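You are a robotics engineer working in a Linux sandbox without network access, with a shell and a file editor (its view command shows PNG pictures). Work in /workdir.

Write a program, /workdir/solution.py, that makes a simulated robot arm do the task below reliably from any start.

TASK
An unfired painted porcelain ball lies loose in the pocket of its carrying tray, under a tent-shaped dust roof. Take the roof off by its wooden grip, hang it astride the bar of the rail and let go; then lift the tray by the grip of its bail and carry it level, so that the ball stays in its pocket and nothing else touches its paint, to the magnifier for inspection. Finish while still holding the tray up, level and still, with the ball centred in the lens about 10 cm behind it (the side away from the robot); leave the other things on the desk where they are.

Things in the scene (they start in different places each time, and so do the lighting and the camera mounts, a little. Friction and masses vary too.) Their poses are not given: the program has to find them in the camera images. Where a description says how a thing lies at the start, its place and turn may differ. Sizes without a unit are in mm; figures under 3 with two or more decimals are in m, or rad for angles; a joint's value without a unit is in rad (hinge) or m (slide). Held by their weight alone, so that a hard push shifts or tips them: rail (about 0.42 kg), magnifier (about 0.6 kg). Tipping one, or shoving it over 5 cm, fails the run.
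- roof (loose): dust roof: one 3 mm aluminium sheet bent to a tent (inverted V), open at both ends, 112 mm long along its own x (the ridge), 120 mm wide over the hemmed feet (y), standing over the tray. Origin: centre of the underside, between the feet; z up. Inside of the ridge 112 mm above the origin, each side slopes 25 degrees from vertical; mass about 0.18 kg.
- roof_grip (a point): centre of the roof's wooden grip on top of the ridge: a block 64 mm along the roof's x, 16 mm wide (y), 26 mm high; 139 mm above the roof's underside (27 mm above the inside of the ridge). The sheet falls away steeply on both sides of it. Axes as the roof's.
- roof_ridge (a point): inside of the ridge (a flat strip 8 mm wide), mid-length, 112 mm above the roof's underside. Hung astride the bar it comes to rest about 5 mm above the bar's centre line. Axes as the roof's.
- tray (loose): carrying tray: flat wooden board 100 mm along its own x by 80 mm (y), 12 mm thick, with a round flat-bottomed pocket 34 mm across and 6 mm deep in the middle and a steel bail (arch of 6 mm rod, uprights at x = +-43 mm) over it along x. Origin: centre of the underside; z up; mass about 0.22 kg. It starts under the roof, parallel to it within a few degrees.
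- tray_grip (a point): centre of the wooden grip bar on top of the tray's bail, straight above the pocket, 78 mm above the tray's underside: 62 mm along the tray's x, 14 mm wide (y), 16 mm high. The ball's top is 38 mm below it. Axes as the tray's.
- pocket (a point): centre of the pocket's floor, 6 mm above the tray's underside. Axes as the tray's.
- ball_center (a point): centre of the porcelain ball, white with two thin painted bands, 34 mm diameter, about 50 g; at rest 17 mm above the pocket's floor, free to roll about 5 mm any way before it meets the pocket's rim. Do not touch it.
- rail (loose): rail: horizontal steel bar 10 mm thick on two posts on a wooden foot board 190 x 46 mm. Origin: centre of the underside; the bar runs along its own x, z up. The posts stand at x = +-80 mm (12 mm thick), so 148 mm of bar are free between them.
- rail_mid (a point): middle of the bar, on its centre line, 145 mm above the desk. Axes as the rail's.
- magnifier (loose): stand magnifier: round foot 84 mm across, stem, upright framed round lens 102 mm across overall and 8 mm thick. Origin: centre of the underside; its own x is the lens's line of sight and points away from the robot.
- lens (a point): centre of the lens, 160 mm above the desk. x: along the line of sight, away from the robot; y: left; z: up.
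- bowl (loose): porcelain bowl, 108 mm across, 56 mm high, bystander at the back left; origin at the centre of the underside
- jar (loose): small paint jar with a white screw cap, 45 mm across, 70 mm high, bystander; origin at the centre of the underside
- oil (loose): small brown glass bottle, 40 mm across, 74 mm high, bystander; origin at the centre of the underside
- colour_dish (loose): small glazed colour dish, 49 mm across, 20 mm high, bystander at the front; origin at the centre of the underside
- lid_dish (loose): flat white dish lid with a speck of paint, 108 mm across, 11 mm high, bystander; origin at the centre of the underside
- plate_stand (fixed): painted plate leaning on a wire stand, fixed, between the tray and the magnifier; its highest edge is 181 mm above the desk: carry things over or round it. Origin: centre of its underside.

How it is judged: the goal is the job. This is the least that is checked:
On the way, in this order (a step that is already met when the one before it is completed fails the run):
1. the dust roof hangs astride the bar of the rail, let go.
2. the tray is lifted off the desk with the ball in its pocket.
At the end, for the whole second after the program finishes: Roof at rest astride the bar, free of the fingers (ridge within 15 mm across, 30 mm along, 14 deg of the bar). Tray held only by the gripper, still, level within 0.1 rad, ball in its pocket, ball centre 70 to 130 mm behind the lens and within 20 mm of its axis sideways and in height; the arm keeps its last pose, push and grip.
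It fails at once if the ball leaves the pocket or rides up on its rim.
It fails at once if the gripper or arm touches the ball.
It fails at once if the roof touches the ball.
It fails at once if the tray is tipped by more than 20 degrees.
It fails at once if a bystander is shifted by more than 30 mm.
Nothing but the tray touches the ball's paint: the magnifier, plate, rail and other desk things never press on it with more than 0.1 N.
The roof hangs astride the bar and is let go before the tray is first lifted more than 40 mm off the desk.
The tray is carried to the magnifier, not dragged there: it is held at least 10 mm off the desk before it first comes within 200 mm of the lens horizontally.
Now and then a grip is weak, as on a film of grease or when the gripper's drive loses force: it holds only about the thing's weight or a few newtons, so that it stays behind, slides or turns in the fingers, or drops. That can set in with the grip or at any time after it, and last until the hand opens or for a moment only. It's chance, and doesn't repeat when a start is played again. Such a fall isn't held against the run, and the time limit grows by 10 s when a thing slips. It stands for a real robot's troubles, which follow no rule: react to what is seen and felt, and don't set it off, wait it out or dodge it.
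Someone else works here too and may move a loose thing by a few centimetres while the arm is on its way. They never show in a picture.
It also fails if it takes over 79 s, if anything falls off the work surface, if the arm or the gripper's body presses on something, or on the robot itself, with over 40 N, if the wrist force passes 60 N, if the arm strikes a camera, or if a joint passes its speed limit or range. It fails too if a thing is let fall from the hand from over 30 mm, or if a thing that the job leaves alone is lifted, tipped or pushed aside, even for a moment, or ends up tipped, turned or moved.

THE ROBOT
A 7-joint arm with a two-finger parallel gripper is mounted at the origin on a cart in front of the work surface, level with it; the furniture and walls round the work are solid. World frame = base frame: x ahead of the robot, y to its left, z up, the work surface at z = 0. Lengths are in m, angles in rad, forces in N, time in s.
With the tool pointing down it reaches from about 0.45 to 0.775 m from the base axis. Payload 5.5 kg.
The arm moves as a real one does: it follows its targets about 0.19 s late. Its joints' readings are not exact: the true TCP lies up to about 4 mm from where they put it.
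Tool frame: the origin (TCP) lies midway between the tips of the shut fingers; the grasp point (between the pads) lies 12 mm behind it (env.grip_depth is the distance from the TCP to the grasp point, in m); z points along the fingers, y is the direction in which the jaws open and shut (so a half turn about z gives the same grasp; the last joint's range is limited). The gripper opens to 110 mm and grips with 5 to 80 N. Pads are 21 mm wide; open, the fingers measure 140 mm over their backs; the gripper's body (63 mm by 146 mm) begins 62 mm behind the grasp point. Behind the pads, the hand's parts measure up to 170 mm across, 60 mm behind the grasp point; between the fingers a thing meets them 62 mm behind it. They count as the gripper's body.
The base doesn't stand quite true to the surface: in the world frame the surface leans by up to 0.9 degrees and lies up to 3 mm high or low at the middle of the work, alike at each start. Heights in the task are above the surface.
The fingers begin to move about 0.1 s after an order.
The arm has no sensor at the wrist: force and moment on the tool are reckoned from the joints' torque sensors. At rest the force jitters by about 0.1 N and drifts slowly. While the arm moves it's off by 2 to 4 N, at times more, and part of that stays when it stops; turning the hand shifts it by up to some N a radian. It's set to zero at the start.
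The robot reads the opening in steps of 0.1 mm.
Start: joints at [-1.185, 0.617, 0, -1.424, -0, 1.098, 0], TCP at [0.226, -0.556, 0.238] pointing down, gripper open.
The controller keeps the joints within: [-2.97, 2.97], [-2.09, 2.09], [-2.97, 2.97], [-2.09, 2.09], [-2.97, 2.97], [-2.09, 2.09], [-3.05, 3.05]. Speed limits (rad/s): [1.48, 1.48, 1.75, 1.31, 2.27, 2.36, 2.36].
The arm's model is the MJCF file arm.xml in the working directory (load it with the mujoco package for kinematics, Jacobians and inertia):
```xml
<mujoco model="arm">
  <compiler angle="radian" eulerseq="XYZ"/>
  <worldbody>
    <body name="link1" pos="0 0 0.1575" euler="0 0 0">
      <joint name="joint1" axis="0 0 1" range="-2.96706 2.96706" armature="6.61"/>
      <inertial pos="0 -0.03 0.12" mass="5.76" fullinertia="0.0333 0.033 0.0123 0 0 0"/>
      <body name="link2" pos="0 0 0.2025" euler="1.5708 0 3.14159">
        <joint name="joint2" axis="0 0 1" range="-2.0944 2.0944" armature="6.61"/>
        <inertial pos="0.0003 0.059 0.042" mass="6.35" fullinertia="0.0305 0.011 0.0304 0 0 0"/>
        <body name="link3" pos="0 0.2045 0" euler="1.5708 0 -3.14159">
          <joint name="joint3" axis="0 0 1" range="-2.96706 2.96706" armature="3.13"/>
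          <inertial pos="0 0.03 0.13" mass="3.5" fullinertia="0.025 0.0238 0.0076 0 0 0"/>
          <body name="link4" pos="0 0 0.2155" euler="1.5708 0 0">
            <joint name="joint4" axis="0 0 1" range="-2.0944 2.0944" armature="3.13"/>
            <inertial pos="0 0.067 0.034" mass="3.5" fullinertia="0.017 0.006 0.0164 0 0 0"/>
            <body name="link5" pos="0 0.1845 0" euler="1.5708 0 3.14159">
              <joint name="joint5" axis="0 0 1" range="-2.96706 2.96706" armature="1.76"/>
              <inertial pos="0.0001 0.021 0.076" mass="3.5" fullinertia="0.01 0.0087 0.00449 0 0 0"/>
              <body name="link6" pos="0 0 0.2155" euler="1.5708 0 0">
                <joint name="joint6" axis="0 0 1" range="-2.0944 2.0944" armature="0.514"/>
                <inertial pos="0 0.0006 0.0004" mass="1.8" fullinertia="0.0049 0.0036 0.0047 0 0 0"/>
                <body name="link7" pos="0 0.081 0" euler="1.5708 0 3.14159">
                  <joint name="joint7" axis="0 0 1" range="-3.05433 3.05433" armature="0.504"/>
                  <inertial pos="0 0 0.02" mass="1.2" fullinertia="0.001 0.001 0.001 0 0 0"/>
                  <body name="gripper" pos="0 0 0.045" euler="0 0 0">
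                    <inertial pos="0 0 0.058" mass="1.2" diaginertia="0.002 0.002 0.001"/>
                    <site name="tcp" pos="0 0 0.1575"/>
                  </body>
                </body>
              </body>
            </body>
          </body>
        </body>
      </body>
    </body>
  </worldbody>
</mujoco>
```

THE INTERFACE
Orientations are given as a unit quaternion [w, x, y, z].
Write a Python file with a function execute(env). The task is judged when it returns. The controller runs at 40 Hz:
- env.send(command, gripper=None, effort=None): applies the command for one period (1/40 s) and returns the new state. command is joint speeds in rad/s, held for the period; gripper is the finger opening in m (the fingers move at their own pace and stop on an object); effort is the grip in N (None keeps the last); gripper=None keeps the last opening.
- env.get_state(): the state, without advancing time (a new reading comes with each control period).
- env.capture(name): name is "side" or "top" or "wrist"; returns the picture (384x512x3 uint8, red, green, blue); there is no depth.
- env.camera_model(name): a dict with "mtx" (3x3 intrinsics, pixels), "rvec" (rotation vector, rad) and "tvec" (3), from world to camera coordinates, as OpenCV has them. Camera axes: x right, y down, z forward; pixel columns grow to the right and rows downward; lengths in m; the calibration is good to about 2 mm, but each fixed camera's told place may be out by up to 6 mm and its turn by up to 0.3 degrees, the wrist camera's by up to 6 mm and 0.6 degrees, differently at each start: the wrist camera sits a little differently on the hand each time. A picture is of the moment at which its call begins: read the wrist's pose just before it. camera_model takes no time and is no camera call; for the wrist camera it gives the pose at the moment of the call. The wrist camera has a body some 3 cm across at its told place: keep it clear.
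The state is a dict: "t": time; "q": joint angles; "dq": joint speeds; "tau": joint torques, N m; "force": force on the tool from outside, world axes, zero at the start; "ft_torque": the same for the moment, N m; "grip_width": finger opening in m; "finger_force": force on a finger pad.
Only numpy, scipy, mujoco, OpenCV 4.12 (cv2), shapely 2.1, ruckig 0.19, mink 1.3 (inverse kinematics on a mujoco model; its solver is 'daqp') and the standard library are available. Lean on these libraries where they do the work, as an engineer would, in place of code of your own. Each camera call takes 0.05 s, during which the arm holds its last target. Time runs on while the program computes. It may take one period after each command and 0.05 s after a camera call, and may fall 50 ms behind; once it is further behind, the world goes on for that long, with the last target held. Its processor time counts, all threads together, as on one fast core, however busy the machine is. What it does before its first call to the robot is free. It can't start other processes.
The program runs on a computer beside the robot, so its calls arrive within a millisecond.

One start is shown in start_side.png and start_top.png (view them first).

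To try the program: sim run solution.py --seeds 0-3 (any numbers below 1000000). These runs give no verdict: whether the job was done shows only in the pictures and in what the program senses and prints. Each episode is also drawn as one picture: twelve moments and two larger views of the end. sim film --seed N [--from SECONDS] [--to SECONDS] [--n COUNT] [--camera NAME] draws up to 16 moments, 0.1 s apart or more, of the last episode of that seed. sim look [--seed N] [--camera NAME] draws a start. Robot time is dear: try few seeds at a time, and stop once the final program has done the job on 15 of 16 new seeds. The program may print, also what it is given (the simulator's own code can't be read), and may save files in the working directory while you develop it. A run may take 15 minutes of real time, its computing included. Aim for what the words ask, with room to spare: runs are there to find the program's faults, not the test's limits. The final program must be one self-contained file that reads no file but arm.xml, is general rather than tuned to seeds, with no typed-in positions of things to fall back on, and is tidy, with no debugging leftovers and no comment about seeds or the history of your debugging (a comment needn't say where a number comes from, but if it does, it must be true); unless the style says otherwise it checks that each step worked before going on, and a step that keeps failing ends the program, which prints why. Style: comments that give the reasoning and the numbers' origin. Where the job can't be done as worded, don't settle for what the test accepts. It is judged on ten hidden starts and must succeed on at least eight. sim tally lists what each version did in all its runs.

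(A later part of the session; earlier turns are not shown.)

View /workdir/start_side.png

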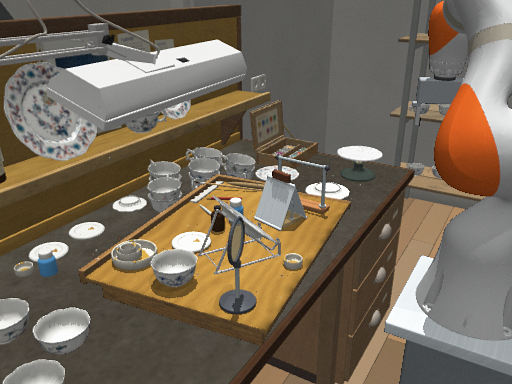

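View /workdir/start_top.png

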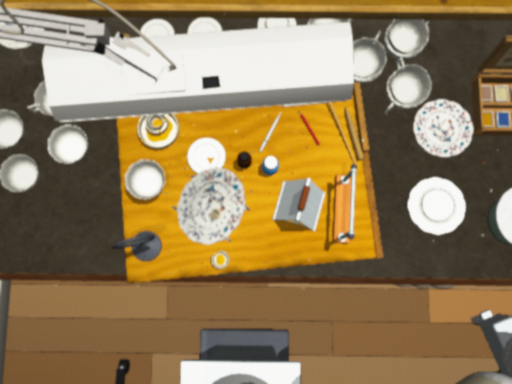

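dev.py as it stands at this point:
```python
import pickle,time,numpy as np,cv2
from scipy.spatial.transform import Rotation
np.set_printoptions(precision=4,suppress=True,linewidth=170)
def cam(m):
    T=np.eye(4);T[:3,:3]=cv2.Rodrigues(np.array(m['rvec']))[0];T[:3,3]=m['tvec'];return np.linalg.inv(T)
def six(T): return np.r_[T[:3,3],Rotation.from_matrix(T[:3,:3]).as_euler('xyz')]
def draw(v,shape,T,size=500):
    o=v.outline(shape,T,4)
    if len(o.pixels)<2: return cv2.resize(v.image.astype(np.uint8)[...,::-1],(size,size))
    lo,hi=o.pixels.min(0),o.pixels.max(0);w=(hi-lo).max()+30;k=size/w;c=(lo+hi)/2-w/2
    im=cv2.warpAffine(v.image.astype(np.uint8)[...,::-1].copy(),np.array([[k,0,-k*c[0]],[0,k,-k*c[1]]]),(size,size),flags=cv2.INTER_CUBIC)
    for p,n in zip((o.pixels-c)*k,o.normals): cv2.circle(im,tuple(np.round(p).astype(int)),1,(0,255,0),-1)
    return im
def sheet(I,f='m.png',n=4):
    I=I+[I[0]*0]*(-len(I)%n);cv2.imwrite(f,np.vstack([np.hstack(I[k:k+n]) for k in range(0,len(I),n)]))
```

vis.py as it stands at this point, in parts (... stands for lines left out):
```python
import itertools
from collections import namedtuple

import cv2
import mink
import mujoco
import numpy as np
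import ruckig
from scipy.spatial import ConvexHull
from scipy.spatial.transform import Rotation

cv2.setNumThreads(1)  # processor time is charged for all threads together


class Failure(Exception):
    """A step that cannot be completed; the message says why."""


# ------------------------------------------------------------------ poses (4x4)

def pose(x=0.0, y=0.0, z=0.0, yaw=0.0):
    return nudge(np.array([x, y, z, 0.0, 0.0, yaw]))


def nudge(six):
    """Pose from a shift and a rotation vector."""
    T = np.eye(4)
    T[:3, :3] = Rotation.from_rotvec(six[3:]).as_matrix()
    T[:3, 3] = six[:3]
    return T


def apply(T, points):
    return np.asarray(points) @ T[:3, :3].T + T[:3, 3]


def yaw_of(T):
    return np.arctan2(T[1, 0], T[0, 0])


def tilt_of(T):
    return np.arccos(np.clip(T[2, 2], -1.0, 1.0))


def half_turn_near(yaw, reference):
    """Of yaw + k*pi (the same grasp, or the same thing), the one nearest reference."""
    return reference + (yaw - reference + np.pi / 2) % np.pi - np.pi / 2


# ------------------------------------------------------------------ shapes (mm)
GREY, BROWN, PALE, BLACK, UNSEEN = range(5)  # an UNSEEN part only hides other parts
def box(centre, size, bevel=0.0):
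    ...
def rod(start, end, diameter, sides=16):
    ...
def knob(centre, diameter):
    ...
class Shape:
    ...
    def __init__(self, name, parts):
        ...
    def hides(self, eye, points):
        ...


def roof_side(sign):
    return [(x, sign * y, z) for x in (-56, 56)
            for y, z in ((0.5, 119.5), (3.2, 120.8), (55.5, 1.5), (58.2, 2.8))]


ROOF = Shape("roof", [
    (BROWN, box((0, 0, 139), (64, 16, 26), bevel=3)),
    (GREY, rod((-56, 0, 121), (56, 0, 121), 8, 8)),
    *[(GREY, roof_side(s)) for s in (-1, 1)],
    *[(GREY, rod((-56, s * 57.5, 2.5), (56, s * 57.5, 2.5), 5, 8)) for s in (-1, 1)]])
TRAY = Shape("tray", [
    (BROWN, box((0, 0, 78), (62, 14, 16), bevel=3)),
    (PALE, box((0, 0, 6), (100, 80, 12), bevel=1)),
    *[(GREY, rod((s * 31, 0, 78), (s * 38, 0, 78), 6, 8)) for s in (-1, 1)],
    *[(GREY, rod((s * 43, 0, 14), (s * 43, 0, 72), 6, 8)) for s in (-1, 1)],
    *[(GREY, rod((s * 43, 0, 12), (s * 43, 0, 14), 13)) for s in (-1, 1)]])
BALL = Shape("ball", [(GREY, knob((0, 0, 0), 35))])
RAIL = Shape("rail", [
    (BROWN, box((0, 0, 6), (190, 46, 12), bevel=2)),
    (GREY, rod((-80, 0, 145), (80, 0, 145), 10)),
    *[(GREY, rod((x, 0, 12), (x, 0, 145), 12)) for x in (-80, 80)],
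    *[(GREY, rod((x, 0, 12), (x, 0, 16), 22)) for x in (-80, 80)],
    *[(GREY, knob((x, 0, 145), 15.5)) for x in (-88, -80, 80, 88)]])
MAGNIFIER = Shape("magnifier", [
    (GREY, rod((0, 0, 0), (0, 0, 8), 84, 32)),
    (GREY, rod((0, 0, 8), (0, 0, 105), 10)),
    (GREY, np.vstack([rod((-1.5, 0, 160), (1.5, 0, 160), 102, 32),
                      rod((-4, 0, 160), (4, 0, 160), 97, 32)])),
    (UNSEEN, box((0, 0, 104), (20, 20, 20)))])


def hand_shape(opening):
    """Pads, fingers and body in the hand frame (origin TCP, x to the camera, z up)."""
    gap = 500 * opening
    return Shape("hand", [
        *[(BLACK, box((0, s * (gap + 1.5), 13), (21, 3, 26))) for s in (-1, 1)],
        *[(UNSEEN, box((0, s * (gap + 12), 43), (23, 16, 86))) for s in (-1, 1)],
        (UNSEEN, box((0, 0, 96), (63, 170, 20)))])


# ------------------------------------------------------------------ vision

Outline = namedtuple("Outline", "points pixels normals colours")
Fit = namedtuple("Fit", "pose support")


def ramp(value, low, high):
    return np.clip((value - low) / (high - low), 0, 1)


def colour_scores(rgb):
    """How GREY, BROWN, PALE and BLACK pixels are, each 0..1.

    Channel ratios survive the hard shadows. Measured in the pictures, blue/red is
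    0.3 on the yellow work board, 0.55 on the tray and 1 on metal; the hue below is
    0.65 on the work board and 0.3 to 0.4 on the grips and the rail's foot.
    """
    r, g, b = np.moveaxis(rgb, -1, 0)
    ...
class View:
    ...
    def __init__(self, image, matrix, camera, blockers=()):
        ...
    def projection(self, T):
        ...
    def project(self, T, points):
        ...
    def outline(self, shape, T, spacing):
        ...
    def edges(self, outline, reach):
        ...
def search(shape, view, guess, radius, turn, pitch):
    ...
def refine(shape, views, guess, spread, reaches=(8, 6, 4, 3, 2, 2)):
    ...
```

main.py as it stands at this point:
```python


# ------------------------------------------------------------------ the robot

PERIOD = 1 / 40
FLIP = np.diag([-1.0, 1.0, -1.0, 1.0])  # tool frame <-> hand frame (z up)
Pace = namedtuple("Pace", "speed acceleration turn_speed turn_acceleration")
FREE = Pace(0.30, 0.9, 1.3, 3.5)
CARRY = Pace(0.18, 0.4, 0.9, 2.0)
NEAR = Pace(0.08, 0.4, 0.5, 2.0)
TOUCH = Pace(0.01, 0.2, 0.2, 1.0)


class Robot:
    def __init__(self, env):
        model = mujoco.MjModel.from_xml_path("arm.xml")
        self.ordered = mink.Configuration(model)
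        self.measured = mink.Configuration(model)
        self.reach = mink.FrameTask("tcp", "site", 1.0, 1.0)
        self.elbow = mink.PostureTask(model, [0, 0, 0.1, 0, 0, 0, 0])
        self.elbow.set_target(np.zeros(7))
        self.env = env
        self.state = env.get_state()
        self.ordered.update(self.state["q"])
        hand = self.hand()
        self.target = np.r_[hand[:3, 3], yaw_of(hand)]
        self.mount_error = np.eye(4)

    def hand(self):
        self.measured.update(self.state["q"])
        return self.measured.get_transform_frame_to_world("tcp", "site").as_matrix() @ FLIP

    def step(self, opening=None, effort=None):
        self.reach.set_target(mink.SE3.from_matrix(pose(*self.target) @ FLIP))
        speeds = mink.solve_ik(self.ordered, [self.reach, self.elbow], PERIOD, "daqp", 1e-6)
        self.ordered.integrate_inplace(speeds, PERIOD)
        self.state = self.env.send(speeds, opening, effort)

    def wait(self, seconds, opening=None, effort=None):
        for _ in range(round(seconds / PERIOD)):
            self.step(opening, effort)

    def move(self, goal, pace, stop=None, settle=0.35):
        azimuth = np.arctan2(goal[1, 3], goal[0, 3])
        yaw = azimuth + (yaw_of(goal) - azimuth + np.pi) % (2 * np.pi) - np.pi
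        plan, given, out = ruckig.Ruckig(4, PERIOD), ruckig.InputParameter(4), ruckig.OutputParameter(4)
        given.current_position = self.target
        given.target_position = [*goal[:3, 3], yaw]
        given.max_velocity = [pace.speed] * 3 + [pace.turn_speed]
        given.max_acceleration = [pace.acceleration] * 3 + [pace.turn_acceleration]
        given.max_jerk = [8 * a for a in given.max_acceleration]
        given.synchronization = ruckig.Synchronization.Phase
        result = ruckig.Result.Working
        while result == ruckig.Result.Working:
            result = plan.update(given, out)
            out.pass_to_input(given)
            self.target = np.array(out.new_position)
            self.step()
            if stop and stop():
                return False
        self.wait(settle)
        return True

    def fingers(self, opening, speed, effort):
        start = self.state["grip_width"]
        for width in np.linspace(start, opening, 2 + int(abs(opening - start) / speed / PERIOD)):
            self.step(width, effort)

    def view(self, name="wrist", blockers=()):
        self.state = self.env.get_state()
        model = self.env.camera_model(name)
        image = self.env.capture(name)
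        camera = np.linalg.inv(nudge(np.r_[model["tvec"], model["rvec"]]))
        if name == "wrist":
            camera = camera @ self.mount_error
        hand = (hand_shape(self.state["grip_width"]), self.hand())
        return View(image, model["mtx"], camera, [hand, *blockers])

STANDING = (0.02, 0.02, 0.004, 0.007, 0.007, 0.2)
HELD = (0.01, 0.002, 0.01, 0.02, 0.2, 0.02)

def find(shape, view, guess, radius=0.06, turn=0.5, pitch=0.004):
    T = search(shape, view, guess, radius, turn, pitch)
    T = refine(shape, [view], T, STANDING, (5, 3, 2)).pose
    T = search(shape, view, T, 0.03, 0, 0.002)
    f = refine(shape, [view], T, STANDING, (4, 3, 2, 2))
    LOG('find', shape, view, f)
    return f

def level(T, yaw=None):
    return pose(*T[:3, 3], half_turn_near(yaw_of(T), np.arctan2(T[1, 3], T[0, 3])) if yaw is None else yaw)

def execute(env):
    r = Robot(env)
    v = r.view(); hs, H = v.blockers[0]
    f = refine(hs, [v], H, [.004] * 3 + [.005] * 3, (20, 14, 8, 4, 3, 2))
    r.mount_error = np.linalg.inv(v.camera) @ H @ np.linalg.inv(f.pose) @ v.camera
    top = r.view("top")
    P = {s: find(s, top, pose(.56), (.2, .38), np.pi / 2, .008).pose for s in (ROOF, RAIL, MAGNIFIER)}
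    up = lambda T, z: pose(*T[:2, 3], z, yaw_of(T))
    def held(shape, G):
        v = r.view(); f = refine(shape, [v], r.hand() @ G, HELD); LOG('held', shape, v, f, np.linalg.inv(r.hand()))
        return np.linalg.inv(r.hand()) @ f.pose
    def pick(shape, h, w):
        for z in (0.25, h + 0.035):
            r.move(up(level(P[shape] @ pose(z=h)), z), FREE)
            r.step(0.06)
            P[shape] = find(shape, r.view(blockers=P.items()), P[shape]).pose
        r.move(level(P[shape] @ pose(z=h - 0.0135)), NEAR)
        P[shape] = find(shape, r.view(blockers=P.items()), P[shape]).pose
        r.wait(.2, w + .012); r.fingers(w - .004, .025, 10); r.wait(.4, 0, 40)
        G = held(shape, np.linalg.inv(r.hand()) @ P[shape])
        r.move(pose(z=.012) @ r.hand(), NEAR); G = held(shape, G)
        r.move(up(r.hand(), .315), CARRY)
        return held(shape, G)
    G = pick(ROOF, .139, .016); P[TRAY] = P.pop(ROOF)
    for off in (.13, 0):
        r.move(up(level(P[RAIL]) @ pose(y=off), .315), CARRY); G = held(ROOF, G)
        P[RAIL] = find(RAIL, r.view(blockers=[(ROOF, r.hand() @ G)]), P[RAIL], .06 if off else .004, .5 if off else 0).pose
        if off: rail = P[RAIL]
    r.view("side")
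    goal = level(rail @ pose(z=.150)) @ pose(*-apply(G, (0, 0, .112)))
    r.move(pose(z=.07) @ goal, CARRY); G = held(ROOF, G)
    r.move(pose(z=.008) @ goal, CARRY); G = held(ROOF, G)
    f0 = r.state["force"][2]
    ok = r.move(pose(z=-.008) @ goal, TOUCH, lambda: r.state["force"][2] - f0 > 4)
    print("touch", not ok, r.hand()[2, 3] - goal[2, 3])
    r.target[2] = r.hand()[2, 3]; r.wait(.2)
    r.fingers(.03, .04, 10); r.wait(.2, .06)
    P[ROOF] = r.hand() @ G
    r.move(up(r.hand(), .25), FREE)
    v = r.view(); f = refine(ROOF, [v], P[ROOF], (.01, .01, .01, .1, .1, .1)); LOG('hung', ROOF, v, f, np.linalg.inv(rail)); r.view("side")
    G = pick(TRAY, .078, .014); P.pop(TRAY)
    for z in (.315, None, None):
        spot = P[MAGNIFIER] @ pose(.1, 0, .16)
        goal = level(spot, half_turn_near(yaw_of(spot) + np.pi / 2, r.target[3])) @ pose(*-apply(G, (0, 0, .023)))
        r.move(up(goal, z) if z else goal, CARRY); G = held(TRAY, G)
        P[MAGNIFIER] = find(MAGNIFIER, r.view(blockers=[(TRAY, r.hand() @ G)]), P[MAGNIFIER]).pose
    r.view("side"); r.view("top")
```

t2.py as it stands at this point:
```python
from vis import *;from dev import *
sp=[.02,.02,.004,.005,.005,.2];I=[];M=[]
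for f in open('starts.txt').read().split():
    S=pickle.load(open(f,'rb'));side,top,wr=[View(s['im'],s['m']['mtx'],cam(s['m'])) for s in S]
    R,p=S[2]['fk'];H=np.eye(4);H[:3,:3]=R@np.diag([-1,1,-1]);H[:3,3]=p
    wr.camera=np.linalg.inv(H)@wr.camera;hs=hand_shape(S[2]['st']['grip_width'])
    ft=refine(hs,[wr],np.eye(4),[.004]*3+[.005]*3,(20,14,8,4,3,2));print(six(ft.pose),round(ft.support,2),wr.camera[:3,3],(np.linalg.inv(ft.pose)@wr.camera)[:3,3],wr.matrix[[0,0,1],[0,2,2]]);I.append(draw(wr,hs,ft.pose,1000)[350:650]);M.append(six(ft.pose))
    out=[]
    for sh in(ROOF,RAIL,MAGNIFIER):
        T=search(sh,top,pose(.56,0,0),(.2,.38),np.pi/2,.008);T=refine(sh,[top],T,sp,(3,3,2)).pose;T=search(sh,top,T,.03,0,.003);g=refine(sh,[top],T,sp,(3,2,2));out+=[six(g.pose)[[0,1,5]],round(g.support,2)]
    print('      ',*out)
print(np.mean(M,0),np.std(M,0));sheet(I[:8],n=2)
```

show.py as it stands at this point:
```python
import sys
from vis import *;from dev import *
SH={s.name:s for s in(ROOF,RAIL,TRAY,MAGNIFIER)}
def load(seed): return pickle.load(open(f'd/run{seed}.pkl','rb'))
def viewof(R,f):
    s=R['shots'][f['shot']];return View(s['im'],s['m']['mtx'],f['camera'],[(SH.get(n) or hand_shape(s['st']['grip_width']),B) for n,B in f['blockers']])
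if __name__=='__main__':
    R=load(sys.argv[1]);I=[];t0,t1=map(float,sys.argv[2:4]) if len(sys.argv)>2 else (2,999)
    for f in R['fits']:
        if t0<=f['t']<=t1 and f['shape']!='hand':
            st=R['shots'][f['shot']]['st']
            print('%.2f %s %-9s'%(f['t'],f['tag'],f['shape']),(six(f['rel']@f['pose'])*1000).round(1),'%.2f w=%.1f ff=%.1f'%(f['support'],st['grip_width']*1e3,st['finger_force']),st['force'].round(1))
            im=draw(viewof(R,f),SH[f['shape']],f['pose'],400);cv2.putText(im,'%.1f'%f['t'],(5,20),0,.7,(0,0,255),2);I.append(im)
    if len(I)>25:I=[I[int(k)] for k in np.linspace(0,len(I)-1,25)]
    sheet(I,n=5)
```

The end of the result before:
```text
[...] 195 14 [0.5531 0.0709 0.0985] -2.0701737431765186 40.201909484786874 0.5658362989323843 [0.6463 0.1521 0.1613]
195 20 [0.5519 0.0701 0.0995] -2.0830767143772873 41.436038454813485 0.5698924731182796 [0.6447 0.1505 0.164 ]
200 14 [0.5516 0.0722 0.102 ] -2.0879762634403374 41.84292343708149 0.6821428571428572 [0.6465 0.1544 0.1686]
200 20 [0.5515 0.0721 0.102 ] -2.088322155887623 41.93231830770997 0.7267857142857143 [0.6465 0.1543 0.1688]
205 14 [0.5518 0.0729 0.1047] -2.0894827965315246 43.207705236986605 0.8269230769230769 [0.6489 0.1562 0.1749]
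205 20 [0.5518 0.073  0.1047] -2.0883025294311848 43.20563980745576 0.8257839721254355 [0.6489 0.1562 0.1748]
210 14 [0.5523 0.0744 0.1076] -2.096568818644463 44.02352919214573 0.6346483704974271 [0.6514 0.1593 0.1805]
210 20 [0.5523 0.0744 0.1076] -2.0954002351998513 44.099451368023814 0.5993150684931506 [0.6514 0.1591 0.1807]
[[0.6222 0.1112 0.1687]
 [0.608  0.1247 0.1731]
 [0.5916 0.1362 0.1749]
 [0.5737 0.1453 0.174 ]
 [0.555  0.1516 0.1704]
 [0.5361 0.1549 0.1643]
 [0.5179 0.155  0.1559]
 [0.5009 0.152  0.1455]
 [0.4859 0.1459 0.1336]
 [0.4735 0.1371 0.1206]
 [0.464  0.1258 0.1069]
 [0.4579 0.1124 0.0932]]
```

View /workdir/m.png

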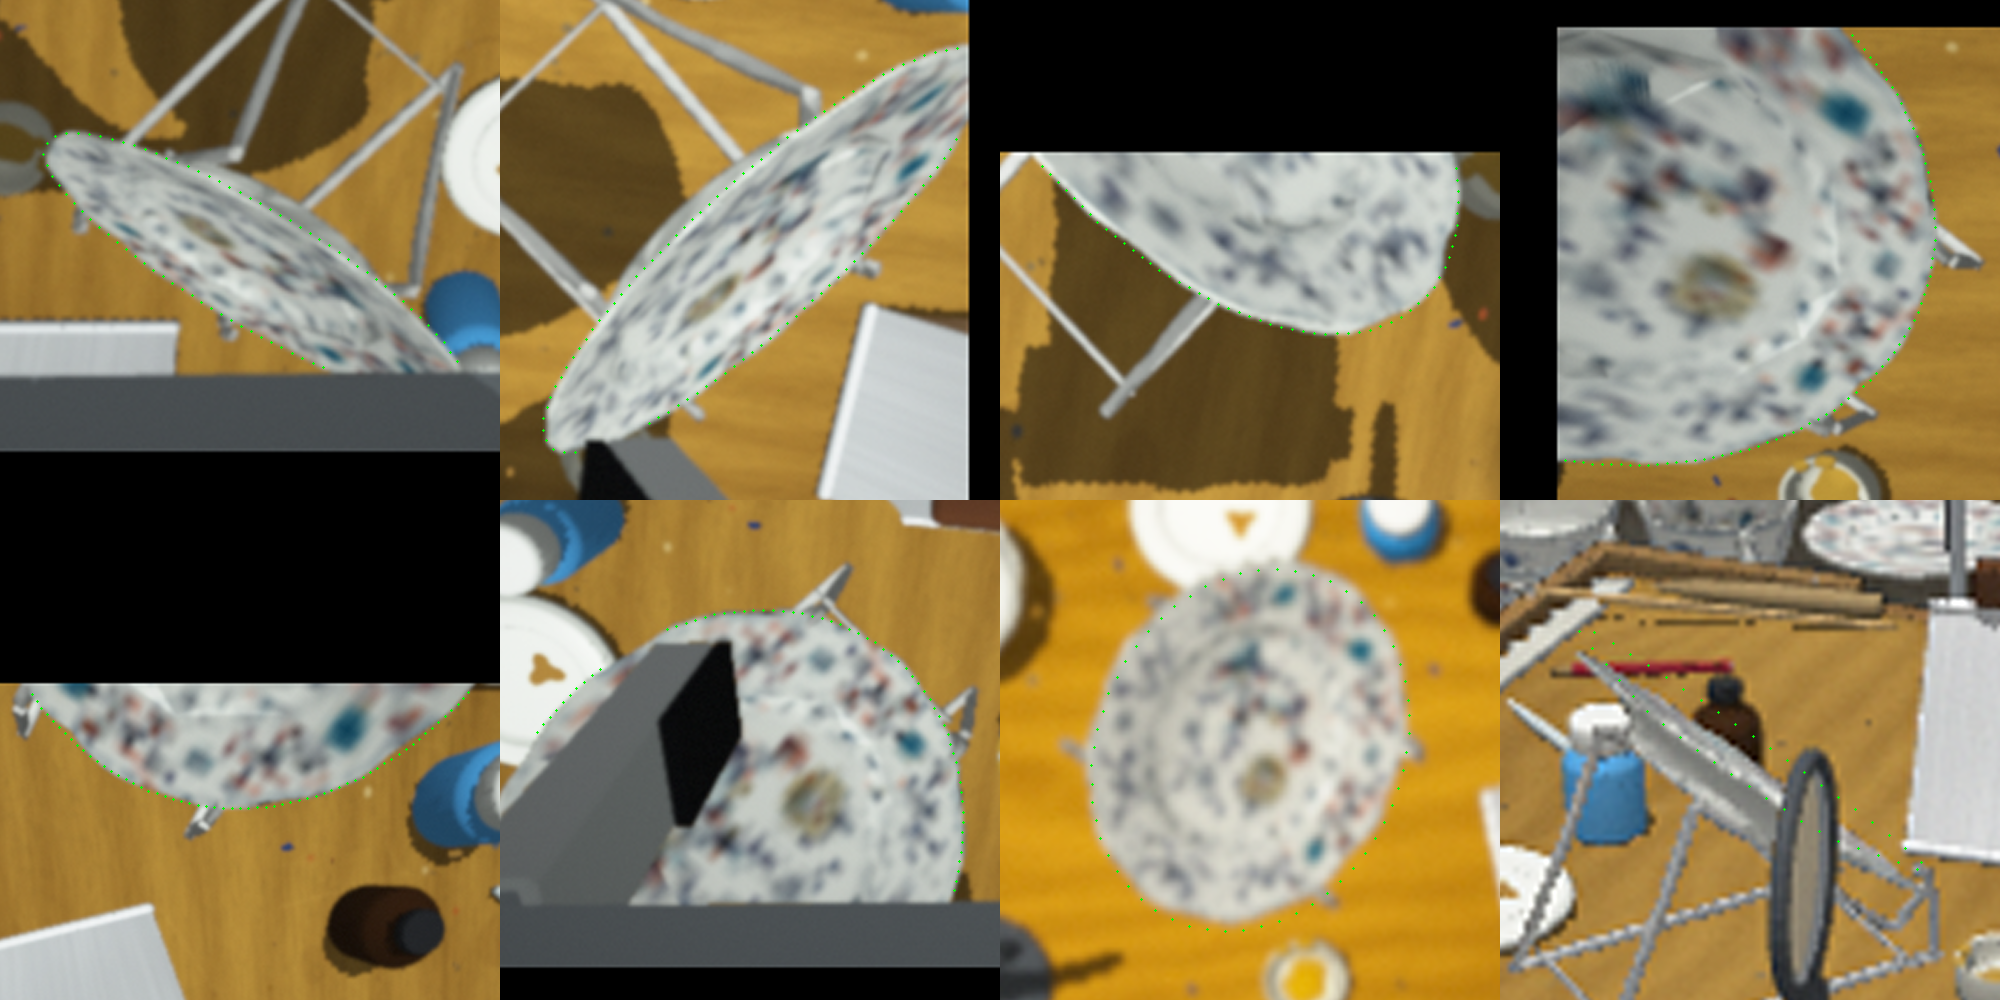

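```bash
cd /workdir; python - <<'E'
s=open('vis.py').read()
s='''"""Hang the dust roof on the rail, then hold the ball's tray behind the magnifier.

Things are located by fitting the outline of their known shape to pictures: roughly
in the top camera, then closely in the wrist camera, whose error near the fingertips
is taken out by fitting the finger pads in the same way. The wrist camera keeps
watching during each approach and carry, so that a thing that is moved or slips is
noticed, and the step is redone.
"""
'''+s
s=s.replace("import ruckig\n","import ruckig\nimport shapely\n")
a=s.index('class Failure');b=s.index('# ------------------------------------------------------------------ poses')
s=s[:a]+'''class Failure(Exception):
    """The job cannot be finished; the message says why."""


class Setback(Exception):
    """A step went wrong in a way that is worth another try."""


class Moved(Setback):
    """The thing being approached is no longer where it was seen."""


class Slipping(Setback):
    """The load is still between the fingers, but the grip has given way."""


class Dropped(Setback):
    """The load has left the fingers."""


'''+s[b:]
a=s.index('\n\ndef hand_shape');b=s.index('# ------------------------------------------------------------------ vision')
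s=s[:a]+'''PLATE = Shape("plate", [
    (GREY, rod((-0.7, 0, 105.3), (0.7, 0, 106.8), 206, 32))])  # leans by 43 degrees

Grip = namedtuple("Grip", "height width")
GRIPS = {ROOF: Grip(0.139, 0.016), TRAY: Grip(0.078, 0.014)}
RIDGE = (0, 0, 0.112)  # in the roof's frame
RIDGE_SEAT = (0, 0, 0.150)  # in the rail's frame: 5 mm above the bar's centre line
BALL_SEAT = (0, 0, 0.023)  # in the tray's frame: pocket floor plus the ball's radius
INSPECTION_SPOT = (0.100, 0, 0.160)  # in the magnifier's frame


def pads_shape(opening):
    """The finger pads in the hand frame: origin at the TCP, x to the camera, z up."""
    return Shape("pads", [(BLACK, box((0, s * (500 * opening + 1.5), 13), (21, 3, 26)))
                          for s in (-1, 1)])


def hand_shape(opening):
    """What the hand hides; the fingers oversize, lest their edges be taken for a grip's."""
    return Shape("hand", [
        *[(UNSEEN, box((0, s * (500 * opening + 9), 42), (25, 23, 88))) for s in (-1, 1)],
        (UNSEEN, box((0, 0, 96), (66, 170, 20)))])


'''+s[b:]
s=s.replace('''ROOF = Shape(''','''# Sizes are the task's; bevels, knobs, collars, board thicknesses, the roof's crest
# and the plate, which it does not give, were matched to wrist pictures.
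ROOF = Shape(''')
s=s.replace('''def half_turn_near''','''def level(T, z=None):
    """T without its tilt, and at height z if that is given."""
    return pose(*T[:2, 3], T[2, 3] if z is None else z, yaw_of(T))


def bearing(T):
    return np.arctan2(T[1, 3], T[0, 3])


def shift_between(A, B, point=(0, 0, 0)):
    return apply(B, point) - apply(A, point)


def turn_between(A, B):
    return Rotation.from_matrix(A[:3, :3].T @ B[:3, :3]).magnitude()


def half_turn_near''')
s=s.replace('''Fit = namedtuple("Fit", "pose support")
''','''Fit = namedtuple("Fit", "pose support")

# Priors of a fit: standard deviations of shift (m) and turn (rad), in x, y, z.
STANDING = (0.02, 0.02, 0.003, 0.007, 0.007, 0.2)  # desk: within 3 mm and 0.9 degrees
HELD = (0.01, 0.002, 0.01, 0.02, 0.1, 0.02)  # free only in the plane of the pads
LOOSE = (0.01, 0.01, 0.01, 0.1, 0.1, 0.1)
MOUNT = (0.004, 0.004, 0.004, 0.005, 0.005, 0.005)  # camera: within 6 mm and 0.6 degrees
SEEN = 0.6  # least support of a fit that is believed
''')
s+='''

def find(shape, view, guess, radius=0.06, turn=0.5, pitch=0.004):
    """Fit a thing that stands on the desk within `radius` and `turn` of the guess."""
    T = search(shape, view, level(guess, 0), radius, turn, pitch)
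    T = refine(shape, [view], T, STANDING, (5, 3, 2)).pose
    # The ends of a long thing count for little until its turn is right: search again.
    T = search(shape, view, T, 0.03, 0, 0.002)
    return refine(shape, [view], level(T, 0), STANDING, (5, 3, 2, 2))
'''
open('vis.py','w').write(s)
E
cat > main.py <<'E'


# ------------------------------------------------------------------ the robot

PERIOD = 1 / 40
SETTLE = 0.35  # s; about twice the arm's lag
FLIP = np.diag([-1.0, 1.0, -1.0, 1.0])  # tool frame <-> hand frame
BUMP_FORCE = 12.0  # N; three times the force reading's error in motion

Pace = namedtuple("Pace", "speed acceleration jerk")  # linear; turns get 5 rad for 1 m
FREE = Pace(0.28, 0.9, 7.0)
# At 0.4 m/s^2 the ball crosses its pocket at under 0.08 m/s, which could lift it by
# only 0.5 mm at the 6 mm rim.
CARRY = Pace(0.18, 0.4, 3.0)
NEAR = Pace(0.07, 0.4, 3.0)
TOUCH = Pace(0.01, 0.2, 3.0)  # the arm's lag is then only 2 mm of travel
RECOIL = Pace(0.2, 2.0, 80.0)


class Robot:
    """Straight, jerk-limited moves of the hand, the fingers, and the cameras."""

    def __init__(self, env):
        model = mujoco.MjModel.from_xml_path("arm.xml")
        self.ordered = mink.Configuration(model)
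        self.measured = mink.Configuration(model)
        self.reach = mink.FrameTask("tcp", "site", 1.0, 1.0)
        self.elbow_up = mink.PostureTask(model, [0, 0, 0.1, 0, 0, 0, 0])
        self.elbow_up.set_target(np.zeros(7))
        self.env = env
        self.state = env.get_state()
        self.ordered.update(self.state["q"])
        self.usual_force = np.zeros(3)
        self.planner = ruckig.Ruckig(6, PERIOD)
        self.motion = ruckig.InputParameter(6)
        self.next_motion = ruckig.OutputParameter(6)
        self.motion.synchronization = ruckig.Synchronization.Phase
        self.motion.current_position = self.coordinates(self.hand())
        self.aim(self.hand(), NEAR)
        self.mount = np.linalg.inv(self.hand()) @ self.camera_pose("wrist")

    def hand(self):
        self.measured.update(self.state["q"])
        return self.measured.get_transform_frame_to_world("tcp", "site").as_matrix() @ FLIP

    @staticmethod
    def coordinates(T):
        """Place, yaw, pitch and roll; the yaw wraps where the last joint's range ends."""
        angles = Rotation.from_matrix((pose(yaw=-bearing(T)) @ T)[:3, :3]).as_euler("ZYX")
        return np.r_[T[:3, 3], angles + (bearing(T), 0, 0)]

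    def aim(self, goal, pace):
        """Head for `goal` from the next period on, blending from the present motion."""
        motion = self.motion
        motion.target_position = self.coordinates(goal)
        motion.max_velocity, motion.max_acceleration, motion.max_jerk = np.outer(
            pace, (1, 1, 1, 5, 5, 5))

    def step(self, opening=None, effort=None):
        """Run one control period; tell whether the goal is still ahead."""
        result = self.planner.update(self.motion, self.next_motion)
        self.next_motion.pass_to_input(self.motion)
        place, angles = np.split(np.array(self.motion.current_position), 2)
        target = nudge(np.r_[place, Rotation.from_euler("ZYX", angles).as_rotvec()])
        self.reach.set_target(mink.SE3.from_matrix(target @ FLIP))
        speeds = mink.solve_ik(self.ordered, [self.reach, self.elbow_up], PERIOD, "daqp", 1e-6)
        self.ordered.integrate_inplace(speeds, PERIOD)
        self.state = self.env.send(speeds, opening, effort)
        # The reading wanders with the pose, so contact is a change from its recent mean.
        self.usual_force += 0.05 * self.contact_force()
        return result == ruckig.Result.Working

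    def contact_force(self):
        return self.state["force"] - self.usual_force

    def wait(self, seconds, opening=None, effort=None):
        for _ in range(round(seconds / PERIOD)):
            self.step(opening, effort)

    def recoil(self):
        """Take the target, which runs ahead of the arm, back to where the arm is."""
        self.aim(self.hand(), RECOIL)
        while self.step():
            pass

    def move(self, goal, pace, watch=None, settle=SETTLE):
        self.aim(goal, pace)
        while self.step():
            if np.linalg.norm(self.contact_force()) > BUMP_FORCE:
                self.recoil()
                raise Setback("the hand ran into something")
            if watch:
                watch()
        self.wait(settle)

    def touch_down(self, depth):
        """Sink by at most `depth`, until something pushes back by more than a load weighs."""
        self.aim(pose(z=-depth) @ self.hand(), TOUCH)
        while self.step():
            if self.contact_force()[2] > 3.5:
                self.recoil()
                return
        self.wait(SETTLE)

    def camera_pose(self, name):
        model = self.env.camera_model(name)
        return np.linalg.inv(nudge(np.r_[model["tvec"], model["rvec"]]))

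    def view(self, name, blockers=()):
        self.state = self.env.get_state()
        image = self.env.capture(name)
        hand = self.hand()
        camera = hand @ self.mount if name == "wrist" else self.camera_pose(name)
        return View(image, self.env.camera_model(name)["mtx"], camera,
                    [(hand_shape(self.state["grip_width"]), hand), *blockers])

    def calibrate(self):
        """Correct the wrist camera's mount so that it sees the pads where they are."""
        view = self.view("wrist")
        view.camera, view.blockers = self.mount, []
        fit = refine(pads_shape(self.state["grip_width"]), [view], np.eye(4), MOUNT,
                     (20, 14, 8, 4, 3, 2))
        if fit.support < SEEN:
            raise Setback("the wrist camera does not show the finger pads")
        self.mount = np.linalg.inv(fit.pose) @ self.mount


# ------------------------------------------------------------------ the job

TRIES = 4
# The first search covers what the downward tool can reach in front of the robot.
WORKSPACE_CENTRE, WORKSPACE_RADII = pose(x=0.58), (0.20, 0.42)
HOVER_HEIGHT = 0.25  # of the empty hand; the tallest thing, the lens, ends at 0.211
ROOF_CLEARANCE = 0.195  # underside of the carried roof: above rail and plate (0.181)
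TRAY_CLEARANCE = 0.235  # underside of the carried tray: above the lens as well
TRIAL_LIFT = 0.014  # enough to show a failed grip, too little for a fall to do harm
LANDING = 0.008  # the last stretch down, made by touch; twice the error of a height
OPENING = 0.07  # leaves 27 mm either side of a grip and keeps the fingers off neighbours
SOFT_GRIP, FIRM_GRIP = 8.0, 40.0  # N; the fingers also move slowly at a low effort
WATCH_INTERVAL = 0.3  # s; every picture halts the arm's target for 0.05 s


class Job:
    def __init__(self, env):
        self.robot = Robot(env)
        self.home = self.robot.hand()
        self.things = {}  # shape -> pose at which it was last seen at rest
        self.load = None
        self.in_hand = self.as_grasped = None  # the load's pose in the hand frame
        self.last_watch = -np.inf

    def run(self):
        for step in (self.robot.calibrate, self.survey, self.hang_roof, self.present_tray):
            name = step.__name__.replace("_", " ")
            for _ in range(TRIES):
                try:
                    step()
                    break
                except Setback as setback:
                    self.report(f"{name}: {setback}")
            else:
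                raise Failure(f"'{name}' failed {TRIES} times")

    def report(self, message):
        print(f"{self.robot.state['t']:5.1f} s  {message}")

    # ---- seeing

    def view(self, camera="wrist"):
        poses = dict(self.things)
        if self.load:
            poses[self.load] = self.robot.hand() @ self.in_hand
        return self.robot.view(camera, poses.items())

    def accept(self, shape, fit):
        if fit.support < SEEN:
            raise Setback(f"the {shape.name} cannot be made out (support {fit.support:.2f})")
        self.things[shape] = fit.pose
        return fit.pose

    def sight(self, shape):
        return self.accept(shape, find(shape, self.view(), self.things[shape]))

    def survey(self):
        """Find everything to about a centimetre while the arm is out of the way."""
        top, side = self.robot.view("top"), self.robot.view("side")
        for shape in (ROOF, RAIL, MAGNIFIER, PLATE):
            fit = find(shape, top, WORKSPACE_CENTRE, WORKSPACE_RADII, np.pi / 2, 0.008)
            if shape is PLATE:  # from above it looks the same leaning either way
                fit = max((refine(PLATE, [top, side], fit.pose @ pose(yaw=turn), STANDING)
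                           for turn in (0, np.pi)), key=lambda f: f.support)
                fit = refine(PLATE, [top], fit.pose, STANDING)
            self.accept(shape, fit)

    def check_unmoved(self, shape, view):
        fit = refine(shape, [view], self.things[shape], STANDING, (6, 3, 2))
        shift = shift_between(self.things[shape], fit.pose)
        # Looser than a sighting at rest, since the picture is taken on the move.
        if fit.support < 0.45 or np.linalg.norm(shift[:2]) > 0.006:
            raise Moved(f"the {shape.name} is not where it was")

    def track_load(self, view):
        """Update the load's pose in the hand; tell whether it sits as it was grasped."""
        hand = self.robot.hand()
        fit = refine(self.load, [view], hand @ self.in_hand, HELD, (8, 4, 2, 2))
        if fit.support < 0.45:
            return False
        self.in_hand = np.linalg.inv(hand) @ fit.pose
        slide = shift_between(self.as_grasped, self.in_hand, (0, 0, GRIPS[self.load].height))
        return np.linalg.norm(slide) < 0.0035 and turn_between(self.as_grasped, self.in_hand) < 0.06

    def ball_in_pocket(self, view, tray):
        """The ball's centre, after checking that it lies within its 5 mm of play."""
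        seat = tray @ pose(*BALL_SEAT)
        fit = refine(BALL, [view], seat, (0.005, 0.005, 0.0005, 1e-4, 1e-4, 1e-4))
        if fit.support < 0.45 or np.linalg.norm(shift_between(seat, fit.pose)) > 0.008:
            raise Failure("the ball is not seen in its pocket")
        return fit.pose[:3, 3]

    # ---- moving under watch

    def watch(self, towards=None, strict=True, now=False):
        """Raise a Setback if the load drops or (if strict) slips, or `towards` moves."""
        state = self.robot.state
        if self.load and state["grip_width"] < GRIPS[self.load].width / 2:
            raise Dropped(f"the {self.load.name} has left the fingers")
        if self.load and strict and state["finger_force"] < FIRM_GRIP / 2:
            raise Slipping(f"the grip on the {self.load.name} has lost its force")
        if now or state["t"] - self.last_watch >= WATCH_INTERVAL:
            self.last_watch = state["t"]
            view = self.view()
            if self.load and not self.track_load(view) and strict:
                raise Slipping(f"the {self.load.name} has slid in the fingers")
            if towards:
                self.check_unmoved(towards, view)

    def move(self, goal, pace, towards=None, strict=True, settle=SETTLE):
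        self.robot.move(goal, pace, lambda: self.watch(towards, strict), settle)
        if settle:
            self.watch(towards, strict, now=True)

    def hand_for(self, goal, point=(0, 0, 0)):
        """The level hand pose that puts the load's `point` at `goal`, turned as `goal`."""
        return level(goal) @ pose(*-apply(self.in_hand, point))

    def rise(self, height, pace):
        hand = self.robot.hand()
        if hand[2, 3] < height - 0.015:
            self.robot.move(level(hand, height), pace, settle=0)

    # ---- taking and leaving things

    def face(self, shape):
        """Of a thing's two equal frames, take as its pose the better one for the hand."""
        def cost(T):
            twist = abs(self.robot.coordinates(T)[3] - bearing(T))  # the last joint's angle
            if shape is TRAY and twist < 2.6:
                # At the tray's grip the camera is as low as the hung roof's top.
                camera = apply(np.linalg.inv(self.things[RAIL]) @ T, self.robot.mount[:3, 3])
                return twist - 100 * min(abs(camera[1]), 0.07)
            return twist
        self.things[shape] = min((self.things[shape] @ pose(yaw=turn) for turn in (0, np.pi)),
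                                 key=cost)

    def grasp_pose(self, shape):
        """Pads centred on the grip, above the centre of mass so that nothing turns it."""
        height = GRIPS[shape].height - self.robot.env.grip_depth
        return level(self.things[shape] @ pose(z=height))

    def reach_for(self, shape):
        """Bring the open fingers round a thing's grip, sighting it anew at each stop."""
        robot = self.robot
        robot.step(OPENING, FIRM_GRIP)
        self.rise(HOVER_HEIGHT, FREE)
        self.face(shape)
        robot.move(level(self.grasp_pose(shape), HOVER_HEIGHT), FREE)
        self.sight(shape)
        if np.linalg.norm(shift_between(robot.hand(), self.grasp_pose(shape))[:2]) > 0.015:
            robot.move(level(self.grasp_pose(shape), HOVER_HEIGHT), FREE, settle=0)
        robot.move(pose(z=0.045) @ self.grasp_pose(shape), FREE)  # 2 cm over the grip's top
        self.sight(shape)
        if np.linalg.norm(shift_between(robot.hand(), self.grasp_pose(shape))[:2]) > 0.008:
            robot.move(pose(z=0.045) @ self.grasp_pose(shape), NEAR, settle=0)
        self.move(self.grasp_pose(shape), NEAR, towards=shape)
        self.accept(shape, refine(shape, [self.view()], self.things[shape], STANDING))
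        robot.move(level(self.grasp_pose(shape), robot.hand()[2, 3]), NEAR, settle=0)

    def grasp(self, shape):
        robot, width = self.robot, GRIPS[shape].width
        robot.wait(0.35, width + 0.014, FIRM_GRIP)
        for _ in range(round(1.5 / PERIOD)):  # softly, so the first pad does not jolt the ball
            robot.step(0.0, SOFT_GRIP)
            if robot.state["finger_force"] > SOFT_GRIP / 2:
                break
        robot.wait(0.3, 0.0, FIRM_GRIP)
        fit = refine(shape, [self.view()], self.things[shape], HELD)
        if abs(robot.state["grip_width"] - width) > 0.003 or fit.support < SEEN:
            self.release()
            raise Setback(f"the fingers did not close on the {shape.name}'s grip")
        self.load = shape
        self.in_hand = self.as_grasped = np.linalg.inv(robot.hand()) @ fit.pose

    def release(self):
        self.robot.wait(0.35, OPENING, SOFT_GRIP)
        self.robot.wait(0.3, OPENING, FIRM_GRIP)
        self.load = None

    def put_back(self, clearance):
        """Set the load down where it was taken from, the one place known to be free."""
        robot, place = self.robot, self.things[self.load]
        try:
            if np.linalg.norm(shift_between(robot.hand(), self.hand_for(place))[:2]) > 0.025:
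                above = self.hand_for(level(place, clearance))
                self.rise(above[2, 3], CARRY)
                self.move(above, CARRY, strict=False, settle=0)
            height = min(self.hand_for(place)[2, 3] + LANDING, robot.hand()[2, 3])
            self.move(level(self.hand_for(place), height), CARRY, strict=False)
            robot.touch_down(2 * LANDING)
        except Dropped:
            robot.move(robot.hand(), FREE, settle=0)
        self.release()

    # ---- the roof

    def hang_roof(self):
        self.reach_for(ROOF)
        self.grasp(ROOF)
        start = self.things[ROOF]
        try:
            self.move(pose(z=TRIAL_LIFT) @ self.robot.hand(), NEAR)
            # Straight up: the bail has only 9 mm of room under the sheet.
            self.move(pose(z=ROOF_CLEARANCE - TRIAL_LIFT) @ self.robot.hand(), CARRY, settle=0)
        except Setback:
            self.put_back(ROOF_CLEARANCE)
            raise
        self.things.setdefault(TRAY, start)
        try:
            self.lower_on_rail()
            self.things[ROOF] = self.robot.hand() @ self.in_hand
        finally:
            self.release()
        self.robot.move(level(self.robot.hand(), HOVER_HEIGHT), FREE)
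        self.accept(ROOF, refine(ROOF, [self.view()], self.things[ROOF], LOOSE))
        on_rail = np.linalg.inv(self.things[RAIL]) @ self.things[ROOF]
        error = apply(on_rail, RIDGE) - RIDGE_SEAT
        if np.any(np.abs(error) > (0.02, 0.008, 0.01)):
            raise Setback("the roof does not sit astride the bar")
        self.report(f"roof hung; its ridge is {np.round(1000 * error)} mm from the bar's middle")

    def lower_on_rail(self):
        """Seat the roof on the bar. A slide is followed, not fled: the bar is the nearest rest."""
        def over_bar(height):
            return self.hand_for(self.things[RAIL] @ pose(*RIDGE_SEAT) @ pose(z=height), RIDGE)

        self.face(RAIL)
        high = ROOF_CLEARANCE + RIDGE[2] - RIDGE_SEAT[2]
        for _ in range(TRIES):
            try:
                # The roof hides what lies below it, so look at the rail from beside it.
                side = np.sign((np.linalg.inv(self.things[RAIL]) @ self.things[TRAY])[1, 3])
                self.move(over_bar(high) @ pose(y=0.13 * side), CARRY, strict=False)
                self.sight(RAIL)
                self.move(over_bar(high), CARRY, strict=False, settle=0)
                self.move(over_bar(0.03), CARRY, towards=RAIL, strict=False, settle=0)
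                self.move(over_bar(LANDING), NEAR, towards=RAIL, strict=False)
                self.robot.touch_down(self.robot.hand()[2, 3] - over_bar(-LANDING)[2, 3])
                return
            except Dropped:
                raise
            except Setback as setback:
                self.report(f"lining up with the rail: {setback}")
                self.rise(over_bar(high)[2, 3], CARRY)
        raise Failure("the roof could not be brought down on the bar")

    # ---- the tray

    def present_tray(self):
        self.reach_for(TRAY)
        self.grasp(TRAY)
        self.ball_in_pocket(self.view(), self.things[TRAY])
        try:
            self.move(pose(z=TRIAL_LIFT) @ self.robot.hand(), NEAR)
            self.clear_eaves()
            self.move(pose(z=TRAY_CLEARANCE - TRIAL_LIFT) @ self.robot.hand(), CARRY, settle=0)
            self.hold_behind_lens()
        except Setback:
            self.put_back(TRAY_CLEARANCE)
            raise

    def clear_eaves(self):
        """Before rising, keep the board 15 mm from the hung roof's foot (60 mm off the bar)."""
        rail = self.things[RAIL]
        board = box((0, 0, 0), (0.1, 0.08, 0))
        across = apply(np.linalg.inv(rail) @ self.things[TRAY], board)[:, 1]
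        lacking = 0.075 - np.abs(across).min()
        if lacking > 0:
            away = pose(*lacking * np.sign(across.mean()) * rail[:2, 1])
            self.things[TRAY] = away @ self.things[TRAY]
            self.move(away @ self.robot.hand(), NEAR)

    def inspection_pose(self):
        """Where the ball should be, turned as the tray should be.

        Ideally the ball is on the lens's axis and the bail square to it, out of the
        view. Where the plate comes within 20 mm of the board, the tray is first turned
        and then shifted, by at most half the task's tolerance.
        """
        spot = level(self.things[MAGNIFIER] @ pose(*INSPECTION_SPOT))
        square = half_turn_near(np.pi / 2, yaw_of(np.linalg.inv(spot) @ self.robot.hand()))
        plate = shapely.MultiPoint(apply(self.things[PLATE], PLATE.parts[0][1])[:, :2]).convex_hull
        options = np.array(list(itertools.product(
            (-0.012, 0, 0.012), np.linspace(-0.01, 0.01, 5), np.linspace(-1.6, 1.6, 33))))
        poses = [spot @ pose(x, y, 0, square + turn) for x, y, turn in options]
        board = box((0, 0, 0), (0.1, 0.08, 0))
        boards = shapely.convex_hull(shapely.multipoints([apply(T, board)[:, :2] for T in poses]))
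        crowding = np.maximum(0.05 - shapely.distance(boards, plate.buffer(-0.03)), 0)
        cost = np.square(options / (0.012, 0.007, 0.45)).sum(axis=1) + (crowding / 0.005) ** 2
        return poses[cost.argmin()]

    def hold_behind_lens(self):
        robot = self.robot
        for _ in range(TRIES):
            height = TRAY_CLEARANCE - self.in_hand[2, 3]
            self.rise(height, CARRY)
            self.move(level(self.hand_for(self.inspection_pose(), BALL_SEAT), height), CARRY)
            self.sight(MAGNIFIER)
            plate = refine(PLATE, [self.view()], self.things[PLATE], STANDING, (16, 10, 6, 4, 3))
            if plate.support > SEEN:
                self.things[PLATE] = plate.pose
            goal = self.hand_for(self.inspection_pose(), BALL_SEAT)
            try:
                self.move(level(goal, height), CARRY, settle=0)
                self.move(goal, CARRY, towards=MAGNIFIER)
                for _ in range(3):  # let the ball come to rest, and see that all stays put
                    robot.wait(WATCH_INTERVAL)
                    self.watch(MAGNIFIER, now=True)
                return self.confirm()
            except Moved as setback:
                self.report(f"lining up with the lens: {setback}")
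        raise Failure("the ball could not be centred behind the lens")

    def confirm(self):
        """Measure ball against lens in one picture, where the arm's errors cancel."""
        view = self.view()
        magnifier = self.accept(
            MAGNIFIER, refine(MAGNIFIER, [view], self.things[MAGNIFIER], STANDING))
        tray = self.robot.hand() @ self.in_hand
        error = apply(np.linalg.inv(magnifier), self.ball_in_pocket(view, tray)) - INSPECTION_SPOT
        message = f"the ball is {np.round(1000 * error)} mm from the spot 10 cm behind the lens"
        if np.any(np.abs(error) > (0.022, 0.016, 0.012)):  # the task allows 30, 20, 20 mm
            raise Moved(message)
        self.report(f"{message}; the tray leans by {tilt_of(tray):.3f} rad")


def execute(env):
    job = Job(env)
    try:
        job.run()
    except Failure as failure:
        job.report(f"stopped: {failure}")
E
cat >> rec.py <<'E'
_refine = refine
def refine(shape, views, guess, spread, *a):
    f = _refine(shape, views, guess, spread, *a)
    if a != ((5, 3, 2),): LOG('held' if spread == HELD else 'fit', shape, views[0], f, np.linalg.inv(views[0].blockers[0][1]) if spread == HELD else np.linalg.inv(guess) if shape is BALL else np.eye(4))
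    return f
E
sed -i 's/(ROOF,RAIL,TRAY,MAGNIFIER)/(ROOF,RAIL,TRAY,MAGNIFIER,BALL,PLATE)/' show.py
cat > t6.py <<'E'
exec(open('vis.py').read()+open('main.py').read());from dev import *
class E:
    def __init__(s,S):s.S={x['name']:x for x in S}
    def get_state(s):return s.S['wrist']['st']
    def camera_model(s,n):return s.S[n]['m']
    def capture(s,n):return s.S[n]['im']
for f in open('starts.txt').read().split():
    j=Job(E(pickle.load(open(f,'rb'))));j.robot.calibrate();out=[]
    j.accept=lambda sh,f:out.extend([six(f.pose)[[0,1,5]].round(3),round(f.support,2)])
    t=time.process_time();j.survey();print(*out,round(time.process_time()-t,1))
E
OMP_NUM_THREADS=1 python t6.py
```

```text
[ 0.499 -0.123  0.212] 1.0 [ 0.535 -0.266  0.053] 0.95 [0.427 0.241 0.31 ] 1.0 [ 0.558  0.076 -2.118] 0.97 0.9
[ 0.503 -0.096 -1.378] 0.98 [ 0.55  -0.312 -0.05 ] 0.95 [0.457 0.224 0.27 ] 1.0 [ 0.55   0.082 -2.089] 0.93 0.9
[ 0.566 -0.184  1.336] 0.97 [ 0.562 -0.322 -0.021] 0.9 [0.498 0.252 0.351] 1.0 [ 0.559  0.077 -2.116] 0.98 1.0
[ 0.594 -0.167  0.492] 1.0 [ 0.545 -0.318  0.058] 0.97 [0.487 0.226 0.48 ] 1.0 [ 0.553  0.071 -2.112] 0.98 0.9
[ 0.502 -0.191 -1.154] 1.0 [ 0.55  -0.329  0.111] 0.82 [0.45  0.224 0.25 ] 1.0 [ 0.549  0.077 -2.115] 0.92 0.9
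[ 0.545 -0.206  1.34 ] 1.0 [ 0.548 -0.339  0.09 ] 0.63 [0.436 0.254 0.478] 0.97 [ 0.553  0.075 -2.106] 0.95 0.9
[ 0.55  -0.202  0.021] 1.0 [ 0.568 -0.335  0.084] 0.96 [0.448 0.249 0.558] 0.97 [ 0.554  0.074 -2.109] 0.98 0.9
[ 0.595 -0.197  1.452] 0.9 [ 0.56  -0.319  0.001] 0.93 [0.432 0.228 0.48 ] 1.0 [ 0.555  0.076 -2.113] 1.0 0.9
[ 0.491 -0.099  0.172] 0.98 [ 0.549 -0.332  0.072] 0.96 [0.437 0.203 0.441] 0.97 [ 0.552  0.073 -2.111] 0.97 0.8
[ 0.543 -0.175  0.591] 1.0 [ 0.54  -0.324  0.115] 0.94 [0.447 0.192 0.313] 1.0 [ 0.562  0.078 -2.118] 1.0 0.8
[ 0.512 -0.149 -1.51 ] 1.0 [ 0.556 -0.328  0.075] 0.98 [0.464 0.196 0.26 ] 0.97 [ 0.555  0.078 -2.108] 0.96 0.8
[ 0.543 -0.17   1.248] 1.0 [ 0.544 -0.292 -0.086] 0.84 [0.432 0.233 0.521] 0.94 [ 0.546  0.074 -2.106] 0.98 0.9
```

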